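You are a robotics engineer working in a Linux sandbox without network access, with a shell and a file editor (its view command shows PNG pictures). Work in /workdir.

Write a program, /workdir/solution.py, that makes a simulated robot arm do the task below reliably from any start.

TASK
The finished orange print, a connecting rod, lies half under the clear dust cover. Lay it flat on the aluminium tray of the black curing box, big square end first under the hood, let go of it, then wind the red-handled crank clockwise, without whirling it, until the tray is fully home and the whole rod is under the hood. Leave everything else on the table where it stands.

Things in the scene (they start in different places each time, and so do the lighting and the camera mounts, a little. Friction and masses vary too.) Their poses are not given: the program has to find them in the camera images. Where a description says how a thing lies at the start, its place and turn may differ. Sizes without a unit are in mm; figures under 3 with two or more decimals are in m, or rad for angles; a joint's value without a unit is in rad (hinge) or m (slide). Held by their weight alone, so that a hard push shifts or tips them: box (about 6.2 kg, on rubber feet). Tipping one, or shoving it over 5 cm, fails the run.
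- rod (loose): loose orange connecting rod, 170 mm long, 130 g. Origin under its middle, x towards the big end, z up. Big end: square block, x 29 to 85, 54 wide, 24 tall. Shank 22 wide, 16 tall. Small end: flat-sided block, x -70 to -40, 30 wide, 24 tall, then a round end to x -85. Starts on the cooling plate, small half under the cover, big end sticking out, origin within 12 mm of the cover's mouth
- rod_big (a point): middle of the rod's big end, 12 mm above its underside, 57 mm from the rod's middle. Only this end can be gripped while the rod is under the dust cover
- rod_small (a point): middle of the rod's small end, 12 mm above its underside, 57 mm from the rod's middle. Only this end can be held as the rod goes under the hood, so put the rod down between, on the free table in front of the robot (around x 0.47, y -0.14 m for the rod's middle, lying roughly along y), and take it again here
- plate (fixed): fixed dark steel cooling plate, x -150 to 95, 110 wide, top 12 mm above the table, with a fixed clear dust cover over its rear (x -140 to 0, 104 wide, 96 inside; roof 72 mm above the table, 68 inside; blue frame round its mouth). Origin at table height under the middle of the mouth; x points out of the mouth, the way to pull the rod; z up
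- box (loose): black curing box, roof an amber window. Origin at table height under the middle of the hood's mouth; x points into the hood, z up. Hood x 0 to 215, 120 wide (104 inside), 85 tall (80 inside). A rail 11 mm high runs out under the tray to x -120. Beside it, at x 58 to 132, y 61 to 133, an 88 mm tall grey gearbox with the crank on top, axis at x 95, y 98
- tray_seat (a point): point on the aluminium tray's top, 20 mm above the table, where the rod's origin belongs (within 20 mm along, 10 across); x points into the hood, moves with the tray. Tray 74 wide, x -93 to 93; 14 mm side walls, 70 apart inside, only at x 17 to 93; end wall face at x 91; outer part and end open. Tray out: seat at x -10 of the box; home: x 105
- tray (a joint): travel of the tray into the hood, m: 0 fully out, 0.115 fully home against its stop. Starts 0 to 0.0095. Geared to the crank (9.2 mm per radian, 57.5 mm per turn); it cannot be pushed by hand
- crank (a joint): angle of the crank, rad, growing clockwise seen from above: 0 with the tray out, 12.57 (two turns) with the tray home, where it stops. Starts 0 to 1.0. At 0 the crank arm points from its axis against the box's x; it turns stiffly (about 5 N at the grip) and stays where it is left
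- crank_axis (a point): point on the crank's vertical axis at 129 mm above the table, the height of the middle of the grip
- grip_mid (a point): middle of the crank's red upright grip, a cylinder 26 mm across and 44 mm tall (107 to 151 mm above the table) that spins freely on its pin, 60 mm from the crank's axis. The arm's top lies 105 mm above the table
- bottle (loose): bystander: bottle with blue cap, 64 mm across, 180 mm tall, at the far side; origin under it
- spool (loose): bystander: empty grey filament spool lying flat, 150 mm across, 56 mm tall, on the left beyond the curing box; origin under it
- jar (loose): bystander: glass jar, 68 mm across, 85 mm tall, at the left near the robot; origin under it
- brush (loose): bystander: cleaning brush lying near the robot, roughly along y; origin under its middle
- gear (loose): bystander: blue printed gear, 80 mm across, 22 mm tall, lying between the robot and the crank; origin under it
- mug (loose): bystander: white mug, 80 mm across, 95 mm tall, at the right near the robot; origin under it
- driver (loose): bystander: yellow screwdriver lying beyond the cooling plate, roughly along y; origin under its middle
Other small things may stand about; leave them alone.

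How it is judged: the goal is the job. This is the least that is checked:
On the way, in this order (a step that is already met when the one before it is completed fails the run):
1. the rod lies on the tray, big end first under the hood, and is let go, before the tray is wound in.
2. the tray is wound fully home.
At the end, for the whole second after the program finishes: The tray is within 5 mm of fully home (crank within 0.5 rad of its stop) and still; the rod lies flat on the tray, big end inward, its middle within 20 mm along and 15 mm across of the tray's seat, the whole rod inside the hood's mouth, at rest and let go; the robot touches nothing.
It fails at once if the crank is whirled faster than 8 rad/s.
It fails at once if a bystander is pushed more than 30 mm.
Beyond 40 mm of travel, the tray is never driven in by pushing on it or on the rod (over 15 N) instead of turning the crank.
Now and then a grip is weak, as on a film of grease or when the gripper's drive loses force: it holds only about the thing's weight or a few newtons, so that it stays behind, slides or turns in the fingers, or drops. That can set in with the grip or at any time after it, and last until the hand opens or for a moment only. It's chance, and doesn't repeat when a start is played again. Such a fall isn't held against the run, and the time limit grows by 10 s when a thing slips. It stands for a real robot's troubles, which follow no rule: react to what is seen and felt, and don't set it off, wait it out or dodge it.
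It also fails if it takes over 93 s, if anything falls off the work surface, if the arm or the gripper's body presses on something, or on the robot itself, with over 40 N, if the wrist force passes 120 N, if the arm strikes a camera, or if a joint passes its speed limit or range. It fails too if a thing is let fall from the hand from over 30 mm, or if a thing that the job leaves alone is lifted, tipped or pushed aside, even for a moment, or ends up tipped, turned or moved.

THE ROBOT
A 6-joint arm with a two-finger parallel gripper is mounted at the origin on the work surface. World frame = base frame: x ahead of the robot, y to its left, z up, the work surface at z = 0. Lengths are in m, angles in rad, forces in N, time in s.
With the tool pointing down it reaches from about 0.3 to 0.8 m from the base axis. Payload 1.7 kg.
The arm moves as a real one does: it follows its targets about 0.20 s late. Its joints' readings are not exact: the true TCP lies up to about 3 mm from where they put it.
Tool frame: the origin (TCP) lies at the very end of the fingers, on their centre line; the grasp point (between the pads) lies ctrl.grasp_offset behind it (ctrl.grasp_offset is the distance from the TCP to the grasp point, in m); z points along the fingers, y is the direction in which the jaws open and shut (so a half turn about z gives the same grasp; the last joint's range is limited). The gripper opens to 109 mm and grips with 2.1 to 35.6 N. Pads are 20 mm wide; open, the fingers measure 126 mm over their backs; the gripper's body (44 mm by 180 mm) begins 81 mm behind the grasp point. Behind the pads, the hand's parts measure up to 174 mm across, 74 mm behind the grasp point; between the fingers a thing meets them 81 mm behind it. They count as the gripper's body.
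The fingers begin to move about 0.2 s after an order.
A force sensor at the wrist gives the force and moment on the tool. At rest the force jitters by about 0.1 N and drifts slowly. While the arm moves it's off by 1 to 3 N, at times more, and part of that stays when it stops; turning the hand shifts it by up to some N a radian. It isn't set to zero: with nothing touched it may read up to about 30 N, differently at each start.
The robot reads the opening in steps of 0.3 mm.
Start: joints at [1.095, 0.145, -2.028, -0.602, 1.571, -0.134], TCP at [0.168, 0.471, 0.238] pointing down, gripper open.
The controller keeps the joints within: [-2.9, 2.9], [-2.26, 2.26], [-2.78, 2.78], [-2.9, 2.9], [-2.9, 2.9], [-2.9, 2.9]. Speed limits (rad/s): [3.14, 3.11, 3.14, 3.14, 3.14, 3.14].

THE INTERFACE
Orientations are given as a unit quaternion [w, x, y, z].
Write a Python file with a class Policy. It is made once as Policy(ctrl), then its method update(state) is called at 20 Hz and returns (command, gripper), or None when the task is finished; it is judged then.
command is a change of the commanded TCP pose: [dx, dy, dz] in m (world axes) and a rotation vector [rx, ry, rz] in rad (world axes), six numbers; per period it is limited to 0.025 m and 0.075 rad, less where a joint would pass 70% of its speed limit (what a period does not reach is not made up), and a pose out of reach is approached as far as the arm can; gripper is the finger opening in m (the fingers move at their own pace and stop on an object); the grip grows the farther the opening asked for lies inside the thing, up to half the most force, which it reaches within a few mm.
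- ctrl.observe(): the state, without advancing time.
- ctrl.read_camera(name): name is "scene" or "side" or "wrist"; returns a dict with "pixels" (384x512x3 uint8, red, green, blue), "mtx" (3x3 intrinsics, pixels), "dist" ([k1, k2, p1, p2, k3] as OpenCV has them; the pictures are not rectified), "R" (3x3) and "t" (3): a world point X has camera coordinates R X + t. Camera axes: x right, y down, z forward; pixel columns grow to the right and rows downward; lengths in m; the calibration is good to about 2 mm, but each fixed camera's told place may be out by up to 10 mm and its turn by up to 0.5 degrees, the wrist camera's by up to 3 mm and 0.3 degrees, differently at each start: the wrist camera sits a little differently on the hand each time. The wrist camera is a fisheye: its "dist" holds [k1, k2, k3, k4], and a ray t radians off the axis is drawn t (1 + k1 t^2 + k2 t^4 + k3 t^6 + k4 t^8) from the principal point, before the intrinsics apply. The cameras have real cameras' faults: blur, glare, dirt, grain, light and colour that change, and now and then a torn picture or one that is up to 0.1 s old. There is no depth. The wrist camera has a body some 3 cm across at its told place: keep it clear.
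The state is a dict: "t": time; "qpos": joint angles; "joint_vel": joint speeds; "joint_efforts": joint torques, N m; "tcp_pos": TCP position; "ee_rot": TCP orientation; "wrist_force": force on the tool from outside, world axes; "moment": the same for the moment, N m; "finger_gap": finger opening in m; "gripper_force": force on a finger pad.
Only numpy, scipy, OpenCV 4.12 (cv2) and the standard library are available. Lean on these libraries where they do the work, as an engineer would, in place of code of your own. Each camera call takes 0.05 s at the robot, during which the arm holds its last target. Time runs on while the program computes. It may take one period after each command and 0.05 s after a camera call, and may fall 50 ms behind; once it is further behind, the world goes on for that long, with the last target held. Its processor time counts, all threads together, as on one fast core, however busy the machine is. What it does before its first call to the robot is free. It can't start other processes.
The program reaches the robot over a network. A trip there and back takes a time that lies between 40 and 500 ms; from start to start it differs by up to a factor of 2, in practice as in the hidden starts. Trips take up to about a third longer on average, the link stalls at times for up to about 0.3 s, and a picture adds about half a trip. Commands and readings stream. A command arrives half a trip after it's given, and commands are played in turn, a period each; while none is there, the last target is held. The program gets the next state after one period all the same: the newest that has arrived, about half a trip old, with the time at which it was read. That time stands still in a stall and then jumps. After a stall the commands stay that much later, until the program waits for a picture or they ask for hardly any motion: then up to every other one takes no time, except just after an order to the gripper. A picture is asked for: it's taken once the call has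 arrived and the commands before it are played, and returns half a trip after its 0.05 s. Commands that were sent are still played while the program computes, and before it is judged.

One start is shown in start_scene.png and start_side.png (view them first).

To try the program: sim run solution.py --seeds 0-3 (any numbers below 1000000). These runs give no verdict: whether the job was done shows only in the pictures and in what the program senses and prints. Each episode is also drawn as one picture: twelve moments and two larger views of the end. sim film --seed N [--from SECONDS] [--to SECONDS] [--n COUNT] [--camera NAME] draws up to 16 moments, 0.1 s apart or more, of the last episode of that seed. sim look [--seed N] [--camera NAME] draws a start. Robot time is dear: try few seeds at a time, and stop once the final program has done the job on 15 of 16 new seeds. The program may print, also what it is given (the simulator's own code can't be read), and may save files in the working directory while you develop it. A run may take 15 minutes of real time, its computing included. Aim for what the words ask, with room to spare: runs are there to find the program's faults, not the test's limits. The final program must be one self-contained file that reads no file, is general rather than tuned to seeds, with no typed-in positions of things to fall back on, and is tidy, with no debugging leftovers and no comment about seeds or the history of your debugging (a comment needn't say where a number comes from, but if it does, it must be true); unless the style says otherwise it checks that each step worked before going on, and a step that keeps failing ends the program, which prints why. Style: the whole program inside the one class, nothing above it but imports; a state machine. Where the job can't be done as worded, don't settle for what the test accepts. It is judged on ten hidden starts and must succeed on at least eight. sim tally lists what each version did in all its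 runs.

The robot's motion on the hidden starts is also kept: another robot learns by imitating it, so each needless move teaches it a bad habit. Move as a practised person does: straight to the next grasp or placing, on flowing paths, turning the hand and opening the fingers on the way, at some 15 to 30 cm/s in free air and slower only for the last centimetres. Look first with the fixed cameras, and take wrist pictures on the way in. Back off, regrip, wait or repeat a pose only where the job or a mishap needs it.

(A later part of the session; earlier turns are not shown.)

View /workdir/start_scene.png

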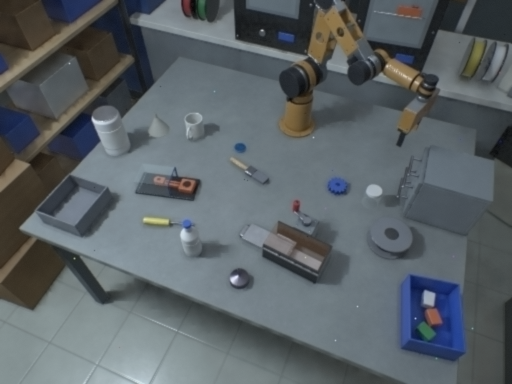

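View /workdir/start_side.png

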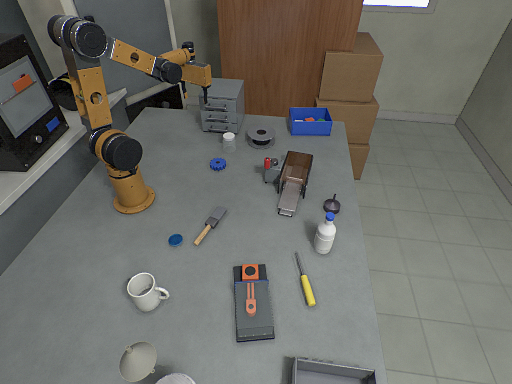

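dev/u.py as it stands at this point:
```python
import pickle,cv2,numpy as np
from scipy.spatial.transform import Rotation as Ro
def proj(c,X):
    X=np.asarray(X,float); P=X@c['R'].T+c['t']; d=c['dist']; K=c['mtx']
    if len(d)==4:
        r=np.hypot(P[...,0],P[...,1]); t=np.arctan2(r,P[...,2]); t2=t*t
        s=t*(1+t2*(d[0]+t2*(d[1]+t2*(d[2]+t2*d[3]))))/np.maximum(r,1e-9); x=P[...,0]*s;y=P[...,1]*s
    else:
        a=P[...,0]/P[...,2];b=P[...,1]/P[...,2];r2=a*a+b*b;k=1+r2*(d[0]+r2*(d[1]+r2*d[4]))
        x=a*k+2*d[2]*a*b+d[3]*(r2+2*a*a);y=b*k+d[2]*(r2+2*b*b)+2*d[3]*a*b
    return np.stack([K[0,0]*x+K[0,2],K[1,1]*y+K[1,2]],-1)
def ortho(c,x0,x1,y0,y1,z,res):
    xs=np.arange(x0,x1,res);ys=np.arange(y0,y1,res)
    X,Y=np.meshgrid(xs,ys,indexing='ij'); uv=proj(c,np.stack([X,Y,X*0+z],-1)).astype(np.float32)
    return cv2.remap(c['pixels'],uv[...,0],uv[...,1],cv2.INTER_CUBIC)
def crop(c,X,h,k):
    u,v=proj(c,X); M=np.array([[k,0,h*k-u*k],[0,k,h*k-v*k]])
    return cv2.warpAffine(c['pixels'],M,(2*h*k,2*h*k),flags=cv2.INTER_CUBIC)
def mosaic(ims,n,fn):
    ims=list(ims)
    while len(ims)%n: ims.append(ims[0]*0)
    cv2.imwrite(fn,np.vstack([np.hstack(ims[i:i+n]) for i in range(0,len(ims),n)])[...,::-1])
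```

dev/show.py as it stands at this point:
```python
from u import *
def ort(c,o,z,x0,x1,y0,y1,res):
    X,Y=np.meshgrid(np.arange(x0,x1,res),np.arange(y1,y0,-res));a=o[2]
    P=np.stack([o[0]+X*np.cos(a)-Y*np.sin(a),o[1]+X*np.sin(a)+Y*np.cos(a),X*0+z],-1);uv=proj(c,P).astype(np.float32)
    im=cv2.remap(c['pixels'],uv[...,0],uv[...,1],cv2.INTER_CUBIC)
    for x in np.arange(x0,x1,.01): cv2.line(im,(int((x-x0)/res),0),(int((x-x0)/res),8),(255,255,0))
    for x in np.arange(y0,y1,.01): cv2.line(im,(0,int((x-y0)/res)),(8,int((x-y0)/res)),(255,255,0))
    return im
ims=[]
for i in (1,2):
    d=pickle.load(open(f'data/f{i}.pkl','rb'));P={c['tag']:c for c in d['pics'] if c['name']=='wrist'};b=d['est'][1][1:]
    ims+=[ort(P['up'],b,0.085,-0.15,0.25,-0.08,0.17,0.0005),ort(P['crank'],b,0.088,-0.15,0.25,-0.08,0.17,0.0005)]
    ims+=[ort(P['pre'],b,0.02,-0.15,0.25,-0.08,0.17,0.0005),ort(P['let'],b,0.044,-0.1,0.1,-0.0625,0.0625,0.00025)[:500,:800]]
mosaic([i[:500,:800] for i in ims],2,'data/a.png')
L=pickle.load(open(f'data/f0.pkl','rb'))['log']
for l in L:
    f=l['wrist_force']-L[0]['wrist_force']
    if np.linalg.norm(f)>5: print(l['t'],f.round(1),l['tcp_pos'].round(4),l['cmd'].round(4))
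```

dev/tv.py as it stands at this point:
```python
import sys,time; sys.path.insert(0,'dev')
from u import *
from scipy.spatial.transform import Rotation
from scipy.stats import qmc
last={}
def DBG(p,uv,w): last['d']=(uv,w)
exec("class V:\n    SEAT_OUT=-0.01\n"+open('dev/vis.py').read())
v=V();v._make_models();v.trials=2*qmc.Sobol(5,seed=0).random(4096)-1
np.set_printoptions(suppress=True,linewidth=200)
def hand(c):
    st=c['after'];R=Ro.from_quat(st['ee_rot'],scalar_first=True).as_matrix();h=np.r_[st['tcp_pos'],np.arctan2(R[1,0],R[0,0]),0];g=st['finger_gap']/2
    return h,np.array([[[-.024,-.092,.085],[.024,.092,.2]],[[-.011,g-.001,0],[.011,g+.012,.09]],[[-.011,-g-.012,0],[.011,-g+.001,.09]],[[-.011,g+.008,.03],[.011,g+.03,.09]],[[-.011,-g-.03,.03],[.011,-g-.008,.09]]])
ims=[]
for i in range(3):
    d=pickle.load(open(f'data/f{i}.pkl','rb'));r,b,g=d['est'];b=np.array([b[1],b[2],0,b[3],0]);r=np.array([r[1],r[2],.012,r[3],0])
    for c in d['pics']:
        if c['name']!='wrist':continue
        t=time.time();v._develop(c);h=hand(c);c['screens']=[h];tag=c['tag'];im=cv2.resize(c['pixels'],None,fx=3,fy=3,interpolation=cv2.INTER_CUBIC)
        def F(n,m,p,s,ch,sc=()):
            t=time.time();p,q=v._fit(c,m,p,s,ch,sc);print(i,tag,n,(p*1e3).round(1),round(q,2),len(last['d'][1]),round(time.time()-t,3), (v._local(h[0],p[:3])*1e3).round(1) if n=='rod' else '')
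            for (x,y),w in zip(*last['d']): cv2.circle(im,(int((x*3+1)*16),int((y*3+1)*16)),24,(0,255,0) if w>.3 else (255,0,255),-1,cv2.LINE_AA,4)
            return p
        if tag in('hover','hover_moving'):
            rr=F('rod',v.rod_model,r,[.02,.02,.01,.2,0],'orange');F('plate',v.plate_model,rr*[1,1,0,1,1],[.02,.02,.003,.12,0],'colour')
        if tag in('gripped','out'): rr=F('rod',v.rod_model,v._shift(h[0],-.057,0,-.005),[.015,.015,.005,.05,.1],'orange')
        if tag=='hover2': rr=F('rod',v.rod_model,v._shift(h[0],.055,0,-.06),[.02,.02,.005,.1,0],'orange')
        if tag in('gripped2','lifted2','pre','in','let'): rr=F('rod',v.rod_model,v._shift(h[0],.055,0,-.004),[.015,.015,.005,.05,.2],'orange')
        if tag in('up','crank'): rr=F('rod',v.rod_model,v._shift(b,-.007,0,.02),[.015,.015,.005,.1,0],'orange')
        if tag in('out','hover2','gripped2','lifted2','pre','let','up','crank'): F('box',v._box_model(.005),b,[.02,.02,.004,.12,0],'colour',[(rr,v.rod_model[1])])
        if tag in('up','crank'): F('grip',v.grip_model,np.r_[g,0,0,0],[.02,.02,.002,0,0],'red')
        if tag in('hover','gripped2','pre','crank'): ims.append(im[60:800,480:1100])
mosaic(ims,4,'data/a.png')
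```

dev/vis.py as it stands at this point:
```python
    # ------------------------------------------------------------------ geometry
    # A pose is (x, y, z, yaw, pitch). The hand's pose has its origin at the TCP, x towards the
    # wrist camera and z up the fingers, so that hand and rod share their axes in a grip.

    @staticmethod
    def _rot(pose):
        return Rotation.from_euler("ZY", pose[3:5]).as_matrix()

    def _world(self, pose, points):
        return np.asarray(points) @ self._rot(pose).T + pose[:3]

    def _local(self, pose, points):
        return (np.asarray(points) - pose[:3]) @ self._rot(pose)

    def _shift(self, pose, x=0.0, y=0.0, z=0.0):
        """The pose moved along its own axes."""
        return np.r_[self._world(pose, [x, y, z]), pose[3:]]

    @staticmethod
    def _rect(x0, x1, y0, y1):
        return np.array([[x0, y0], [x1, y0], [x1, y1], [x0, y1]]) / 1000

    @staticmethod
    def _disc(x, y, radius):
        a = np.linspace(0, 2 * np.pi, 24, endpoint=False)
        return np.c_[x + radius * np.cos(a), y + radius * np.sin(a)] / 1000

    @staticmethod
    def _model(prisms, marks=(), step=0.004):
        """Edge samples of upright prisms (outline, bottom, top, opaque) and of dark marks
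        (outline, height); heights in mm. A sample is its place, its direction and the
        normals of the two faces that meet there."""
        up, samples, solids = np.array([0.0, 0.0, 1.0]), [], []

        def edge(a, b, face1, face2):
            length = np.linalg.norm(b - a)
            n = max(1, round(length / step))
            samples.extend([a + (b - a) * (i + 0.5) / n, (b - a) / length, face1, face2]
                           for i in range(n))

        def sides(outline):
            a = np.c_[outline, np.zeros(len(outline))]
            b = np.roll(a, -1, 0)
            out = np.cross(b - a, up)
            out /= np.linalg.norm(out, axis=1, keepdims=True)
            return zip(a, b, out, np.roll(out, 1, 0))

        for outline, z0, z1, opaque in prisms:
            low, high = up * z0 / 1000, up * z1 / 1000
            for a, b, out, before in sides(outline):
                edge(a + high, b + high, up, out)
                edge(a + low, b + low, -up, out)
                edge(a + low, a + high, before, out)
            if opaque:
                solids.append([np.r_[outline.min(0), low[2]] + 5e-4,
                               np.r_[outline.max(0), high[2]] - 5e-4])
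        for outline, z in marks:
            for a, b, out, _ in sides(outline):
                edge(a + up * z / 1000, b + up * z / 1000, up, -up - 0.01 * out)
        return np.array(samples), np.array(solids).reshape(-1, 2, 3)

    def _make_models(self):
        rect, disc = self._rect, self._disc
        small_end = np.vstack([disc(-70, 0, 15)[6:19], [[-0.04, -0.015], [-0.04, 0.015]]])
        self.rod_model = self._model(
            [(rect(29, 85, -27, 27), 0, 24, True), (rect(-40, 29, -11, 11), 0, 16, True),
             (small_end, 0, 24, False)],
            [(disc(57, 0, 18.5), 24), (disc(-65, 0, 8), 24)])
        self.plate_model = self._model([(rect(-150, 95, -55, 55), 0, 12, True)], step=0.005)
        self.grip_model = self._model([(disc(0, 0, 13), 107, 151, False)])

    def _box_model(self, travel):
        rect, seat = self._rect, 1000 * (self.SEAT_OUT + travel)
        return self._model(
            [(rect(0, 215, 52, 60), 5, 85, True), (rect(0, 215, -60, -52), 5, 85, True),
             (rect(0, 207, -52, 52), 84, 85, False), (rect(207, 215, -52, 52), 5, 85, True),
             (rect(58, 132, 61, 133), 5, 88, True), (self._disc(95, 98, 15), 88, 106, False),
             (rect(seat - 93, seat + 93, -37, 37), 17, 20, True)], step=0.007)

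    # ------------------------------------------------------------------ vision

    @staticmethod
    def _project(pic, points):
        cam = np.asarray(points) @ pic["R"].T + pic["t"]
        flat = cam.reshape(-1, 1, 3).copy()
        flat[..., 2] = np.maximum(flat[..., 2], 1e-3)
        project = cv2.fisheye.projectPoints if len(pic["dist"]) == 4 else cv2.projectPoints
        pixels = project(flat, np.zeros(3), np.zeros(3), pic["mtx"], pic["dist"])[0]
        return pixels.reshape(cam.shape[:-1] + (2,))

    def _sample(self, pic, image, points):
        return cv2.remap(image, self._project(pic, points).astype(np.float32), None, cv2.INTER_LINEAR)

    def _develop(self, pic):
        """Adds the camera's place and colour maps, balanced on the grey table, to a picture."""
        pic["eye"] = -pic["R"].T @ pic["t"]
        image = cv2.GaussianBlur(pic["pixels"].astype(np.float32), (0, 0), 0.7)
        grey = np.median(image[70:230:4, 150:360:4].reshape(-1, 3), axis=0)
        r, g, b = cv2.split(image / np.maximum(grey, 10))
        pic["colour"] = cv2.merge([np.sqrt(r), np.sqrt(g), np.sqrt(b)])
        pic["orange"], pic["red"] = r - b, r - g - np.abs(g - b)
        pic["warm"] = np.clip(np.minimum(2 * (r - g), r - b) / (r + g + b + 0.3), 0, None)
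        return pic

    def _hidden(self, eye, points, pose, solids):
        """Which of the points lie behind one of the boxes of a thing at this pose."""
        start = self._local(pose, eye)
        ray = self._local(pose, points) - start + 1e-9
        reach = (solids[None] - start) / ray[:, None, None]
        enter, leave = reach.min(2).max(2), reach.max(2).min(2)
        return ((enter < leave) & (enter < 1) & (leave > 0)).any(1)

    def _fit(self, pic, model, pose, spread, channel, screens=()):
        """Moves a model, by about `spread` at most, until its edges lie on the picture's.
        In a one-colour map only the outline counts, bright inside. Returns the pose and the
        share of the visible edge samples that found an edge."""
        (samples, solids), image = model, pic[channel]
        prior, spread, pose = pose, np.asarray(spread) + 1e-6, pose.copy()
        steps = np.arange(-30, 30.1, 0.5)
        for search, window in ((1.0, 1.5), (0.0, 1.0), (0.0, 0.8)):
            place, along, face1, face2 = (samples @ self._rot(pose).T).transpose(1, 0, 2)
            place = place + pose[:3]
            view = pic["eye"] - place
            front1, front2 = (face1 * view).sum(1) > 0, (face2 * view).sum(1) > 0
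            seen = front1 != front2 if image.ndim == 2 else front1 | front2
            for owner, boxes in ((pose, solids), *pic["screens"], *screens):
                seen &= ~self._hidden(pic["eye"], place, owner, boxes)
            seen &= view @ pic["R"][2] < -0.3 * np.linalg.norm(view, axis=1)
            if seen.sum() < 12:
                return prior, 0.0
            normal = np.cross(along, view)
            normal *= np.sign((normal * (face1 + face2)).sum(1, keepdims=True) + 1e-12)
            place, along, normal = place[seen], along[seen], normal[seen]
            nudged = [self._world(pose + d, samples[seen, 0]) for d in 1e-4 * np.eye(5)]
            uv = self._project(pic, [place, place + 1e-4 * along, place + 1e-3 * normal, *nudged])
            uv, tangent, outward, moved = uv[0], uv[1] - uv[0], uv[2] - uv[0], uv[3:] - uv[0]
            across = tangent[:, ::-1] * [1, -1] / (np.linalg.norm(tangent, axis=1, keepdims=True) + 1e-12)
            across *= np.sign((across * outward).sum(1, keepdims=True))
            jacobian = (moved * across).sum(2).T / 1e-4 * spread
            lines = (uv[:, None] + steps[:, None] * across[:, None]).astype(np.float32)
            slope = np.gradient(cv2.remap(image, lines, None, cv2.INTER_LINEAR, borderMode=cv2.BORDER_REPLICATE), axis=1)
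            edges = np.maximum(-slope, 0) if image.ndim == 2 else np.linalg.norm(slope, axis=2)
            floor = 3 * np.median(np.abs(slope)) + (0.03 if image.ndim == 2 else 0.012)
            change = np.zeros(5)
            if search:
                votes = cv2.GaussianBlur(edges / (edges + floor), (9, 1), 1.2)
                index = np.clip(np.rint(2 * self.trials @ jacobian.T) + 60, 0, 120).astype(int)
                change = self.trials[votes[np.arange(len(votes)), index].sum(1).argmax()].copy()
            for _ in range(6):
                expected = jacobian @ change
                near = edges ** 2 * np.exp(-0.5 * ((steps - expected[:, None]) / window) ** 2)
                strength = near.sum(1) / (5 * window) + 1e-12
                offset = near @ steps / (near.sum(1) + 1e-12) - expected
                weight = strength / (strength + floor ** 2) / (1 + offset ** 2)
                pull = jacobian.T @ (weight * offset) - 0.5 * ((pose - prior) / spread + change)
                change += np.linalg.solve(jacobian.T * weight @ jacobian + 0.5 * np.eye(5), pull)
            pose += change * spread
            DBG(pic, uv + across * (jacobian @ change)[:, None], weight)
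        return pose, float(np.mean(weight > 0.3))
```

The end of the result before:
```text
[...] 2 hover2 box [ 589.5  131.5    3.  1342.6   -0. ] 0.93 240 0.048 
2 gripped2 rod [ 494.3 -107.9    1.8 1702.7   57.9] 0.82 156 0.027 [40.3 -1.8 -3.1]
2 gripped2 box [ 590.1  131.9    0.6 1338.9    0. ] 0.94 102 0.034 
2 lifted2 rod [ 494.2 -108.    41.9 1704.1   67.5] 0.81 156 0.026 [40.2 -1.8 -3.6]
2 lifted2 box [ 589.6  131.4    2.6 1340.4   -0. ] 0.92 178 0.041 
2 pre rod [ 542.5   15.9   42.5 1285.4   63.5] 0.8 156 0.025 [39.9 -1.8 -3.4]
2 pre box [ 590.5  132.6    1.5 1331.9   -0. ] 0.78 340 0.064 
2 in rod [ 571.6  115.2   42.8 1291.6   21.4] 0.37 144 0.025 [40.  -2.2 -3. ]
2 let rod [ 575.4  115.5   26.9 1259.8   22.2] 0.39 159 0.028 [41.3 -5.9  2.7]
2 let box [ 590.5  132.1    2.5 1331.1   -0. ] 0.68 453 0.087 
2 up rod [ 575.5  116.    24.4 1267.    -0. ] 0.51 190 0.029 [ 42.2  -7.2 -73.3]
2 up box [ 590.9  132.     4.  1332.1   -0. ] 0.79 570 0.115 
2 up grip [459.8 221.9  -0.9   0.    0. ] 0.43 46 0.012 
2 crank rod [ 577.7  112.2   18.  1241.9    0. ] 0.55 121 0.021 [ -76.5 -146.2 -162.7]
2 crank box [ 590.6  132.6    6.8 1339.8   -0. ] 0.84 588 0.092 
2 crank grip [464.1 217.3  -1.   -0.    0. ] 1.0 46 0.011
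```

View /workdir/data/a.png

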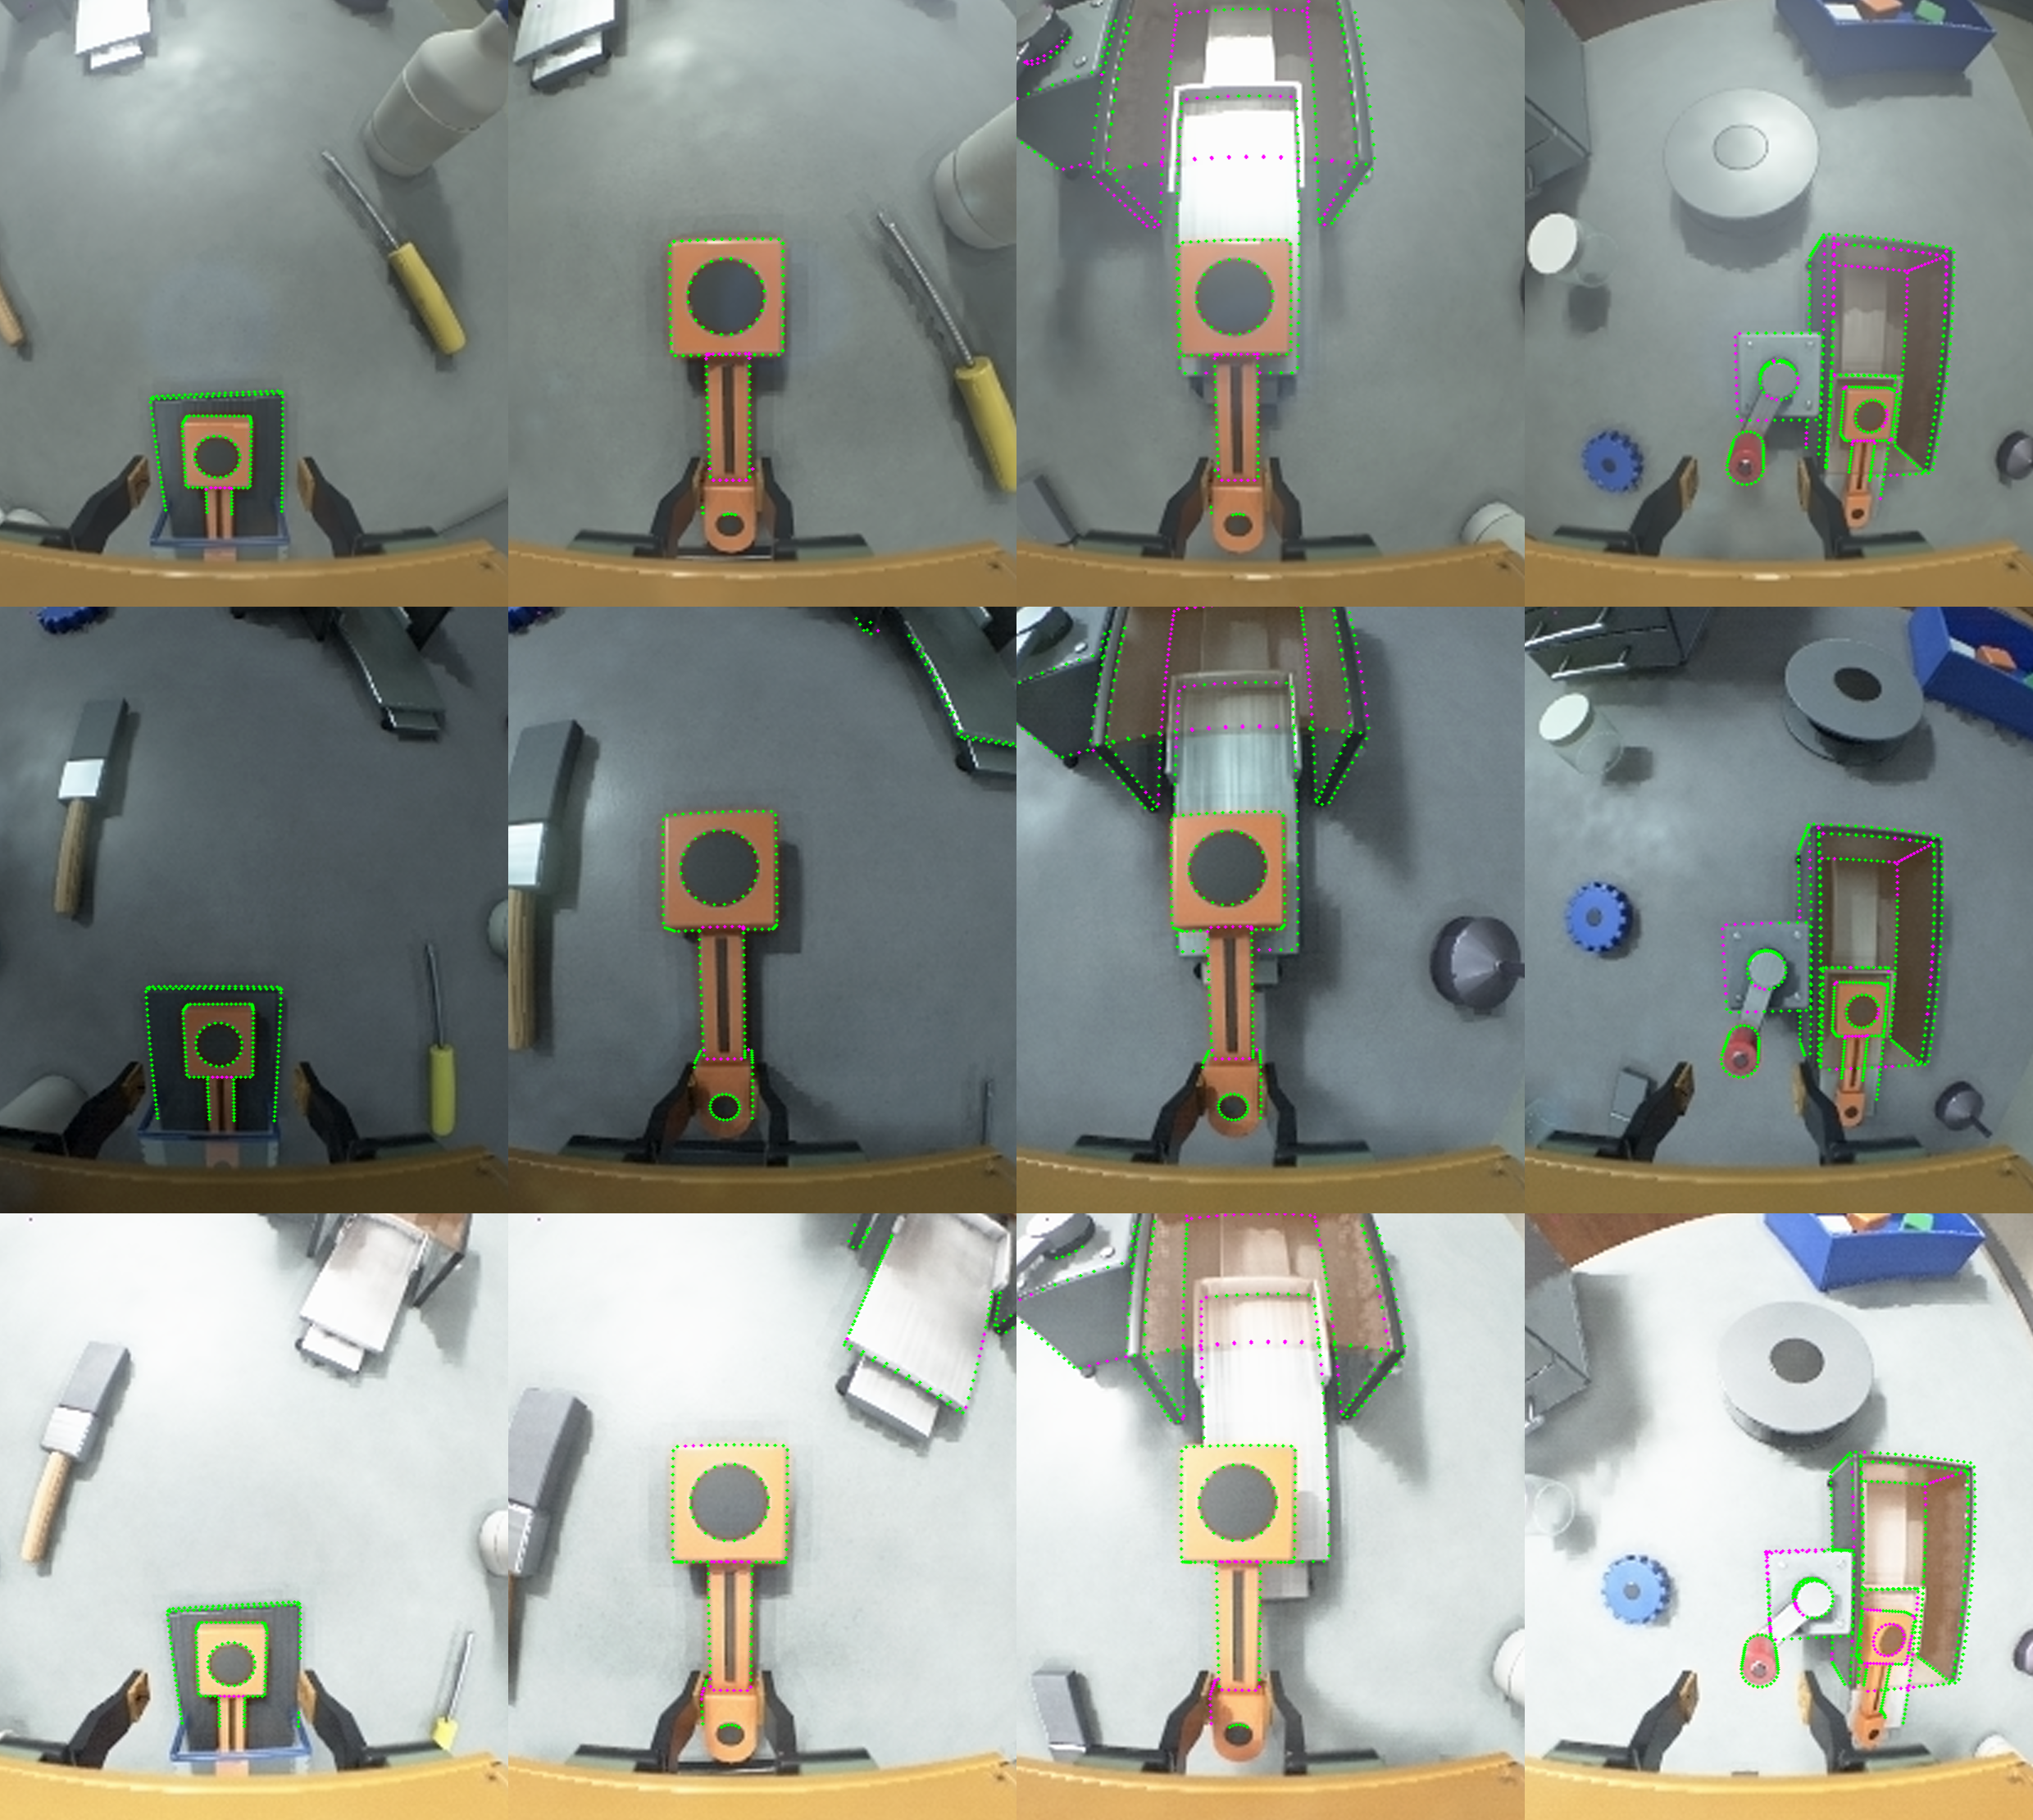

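```bash
cd /workdir; sed -i 's/DBG(pic, uv + across \* (jacobian @ change)\[:, None\], weight)/DBG(pic, uv + across * (jacobian @ change)[:, None], weight, samples[seen], offset \/ np.linalg.norm(outward, axis=1) * np.linalg.norm(normal, axis=1))/' dev/vis.py
python3 - <<'E'
s=open('/workdir/dev/tv.py').read().replace("def DBG(p,uv,w): last['d']=(uv,w)","def DBG(p,uv,w,s,o): last['d']=(uv,w);last['s']=(s,o,w)")
open('/workdir/dev/tv.py','w').write(s)
open('/workdir/dev/tv2.py','w').write(s.split('ims=[]')[0]+'''
from collections import defaultdict
G=defaultdict(list);ims=[]
for i in range(3):
    d=pickle.load(open(f'data/f{i}.pkl','rb'));r,b,g=d['est'];b=np.array([b[1],b[2],0,b[3],0])
    for c in d['pics']:
        if c['name']!='wrist':continue
        v._develop(c);h=hand(c);h[1][0,0,2]=.095;c['screens']=[h];tag=c['tag']
        if tag in('gripped2','hover2'):
            p=v._shift(h[0],.045);p[2]=0
            p,q=v._fit(c,v.rod_model,p,[.02,.02,0,.1,0],'orange')
            for s,o,w in zip(*last['s']):
                if w<.3: continue
                x,y,z=s[0]*1e3;mark=s[3][2]<-.9 and s[2][2]>.9
                k=('bore' if x>0 else 'sbore') if mark else 'shank' if -39<x<28 else 'big' if x>0 else 'small'
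                n=s[2]+s[3];k+=' '+(['-x','+x'][int(n[0]>0)] if abs(n[0])>abs(n[1]) else ['-y','+y'][int(n[1]>0)])
                G[k,tag].append(o)
        if tag in('up','crank'):
            p,q=v._fit(c,v._box_model(.005),b,[.02,.02,0,.1,0],'colour')
            uv,w=last['d'];im=cv2.resize(c['pixels'],None,fx=7,fy=7,interpolation=cv2.INTER_CUBIC)
            for (x,y) in uv: cv2.circle(im,(int((x*7+3)*16),int((y*7+3)*16)),20,(0,255,0),-1,cv2.LINE_AA,4)
            if i<2: ims.append(im[300:1300,1100:2100] if tag=='up' else im[700:1700,1500:2500])
for k in sorted(G): print(k,len(G[k]),np.round(np.mean(G[k]),2))
mosaic(ims,2,'data/a.png')
''')
E
python3 dev/tv2.py
```

View /workdir/data/a.png

```text
('big +x', 'gripped2') 37 -0.11
('big +x', 'hover2') 42 -0.12
('big +y', 'gripped2') 47 -0.14
('big +y', 'hover2') 48 -0.1
('big -x', 'gripped2') 31 -0.21
('big -x', 'hover2') 34 -0.26
('big -y', 'gripped2') 48 -0.11
('big -y', 'hover2') 48 -0.12
('bore +x', 'gripped2') 18 0.18
('bore +x', 'hover2') 18 0.24
('bore +y', 'gripped2') 18 0.1
('bore +y', 'hover2') 18 0.19
('bore -x', 'gripped2') 18 0.05
('bore -x', 'hover2') 18 0.15
('bore -y', 'gripped2') 18 0.1
('bore -y', 'hover2') 18 0.24
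('sbore +x', 'gripped2') 18 -0.13
('sbore +x', 'hover2') 18 0.13
('sbore +y', 'gripped2') 18 0.22
('sbore +y', 'hover2') 18 0.43
('sbore -x', 'gripped2') 18 0.26
('sbore -x', 'hover2') 18 0.26
('sbore -y', 'gripped2') 18 0.16
('sbore -y', 'hover2') 18 0.44
('shank +y', 'gripped2') 49 0.03
('shank +y', 'hover2') 50 0.16
('shank -y', 'gripped2') 50 -0.03
('shank -y', 'hover2') 50 0.15
('small +y', 'gripped2') 28 -0.12
('small +y', 'hover2') 51 -0.04
('small -x', 'gripped2') 6 0.23
('small -x', 'hover2') 18 0.25
('small -y', 'gripped2') 22 -0.0
('small -y', 'hover2') 55 -0.05
```

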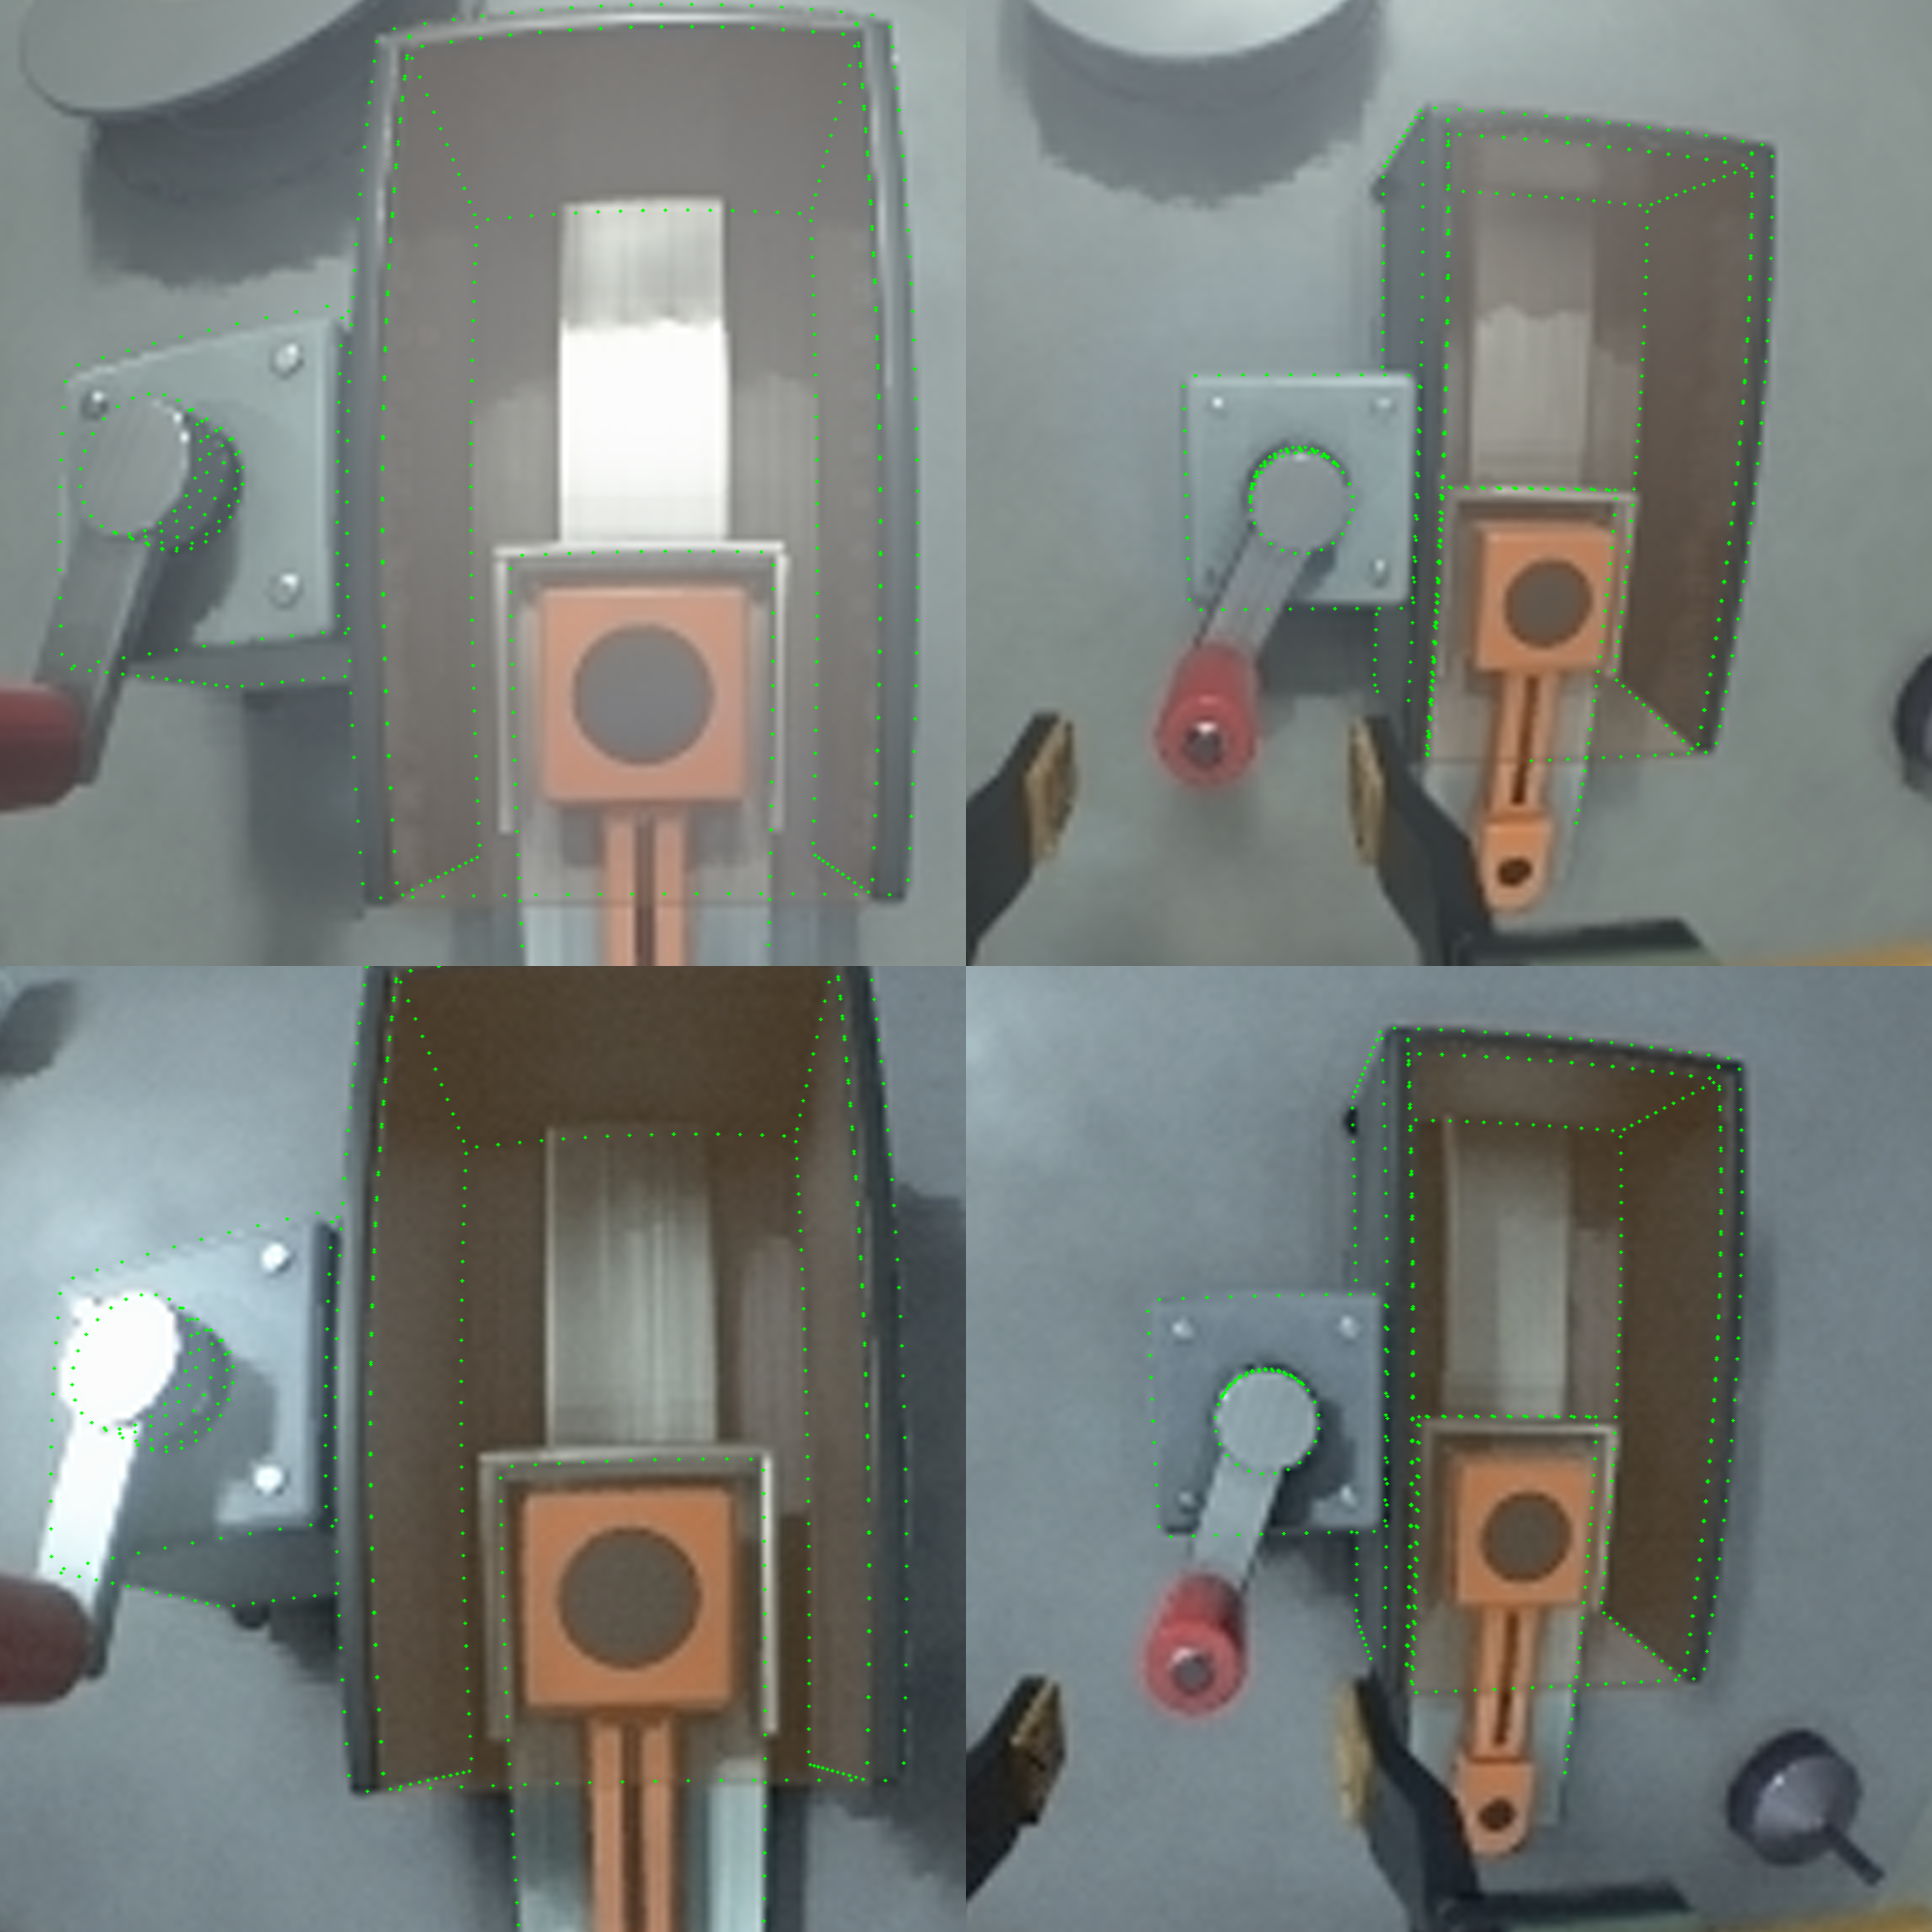

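```bash
cd /workdir; cat > dev/show.py <<'E'
from u import *
D=[pickle.load(open(f'data/g{i}.pkl','rb')) for i in range(8)]
ims=[]
for d in D:
  M=[]
  for n in ('scene','side'):
    c=d[n]
    o=ortho(c,0.3,0.75,-0.35,0.15,0.008,0.004).astype(np.float32)
    l=cv2.GaussianBlur(np.log(o+10),(0,0),1.0)
    e=np.linalg.norm(l-cv2.medianBlur(np.clip(l*45,0,255).astype(np.uint8),25)/45,axis=2)
    g=np.linalg.norm(cv2.morphologyEx(l,cv2.MORPH_GRADIENT,np.ones((3,3))),axis=2)
    g=g-2*np.median(g)
    M.append(cv2.dilate(g,np.ones((3,3))))
  m=np.minimum(*M)
  ims+=[cv2.resize(x,None,fx=2,fy=2) for x in [o.astype(np.uint8),*[np.dstack([np.clip(k*800,0,255).astype(np.uint8)]*3) for k in M],np.dstack([(m>0.06)*255,(m>0.1)*255,(m>0.1)*255]).astype(np.uint8)]]
mosaic(ims,8,'data/a.png')
E
python3 dev/show.py
```

View /workdir/data/a.png

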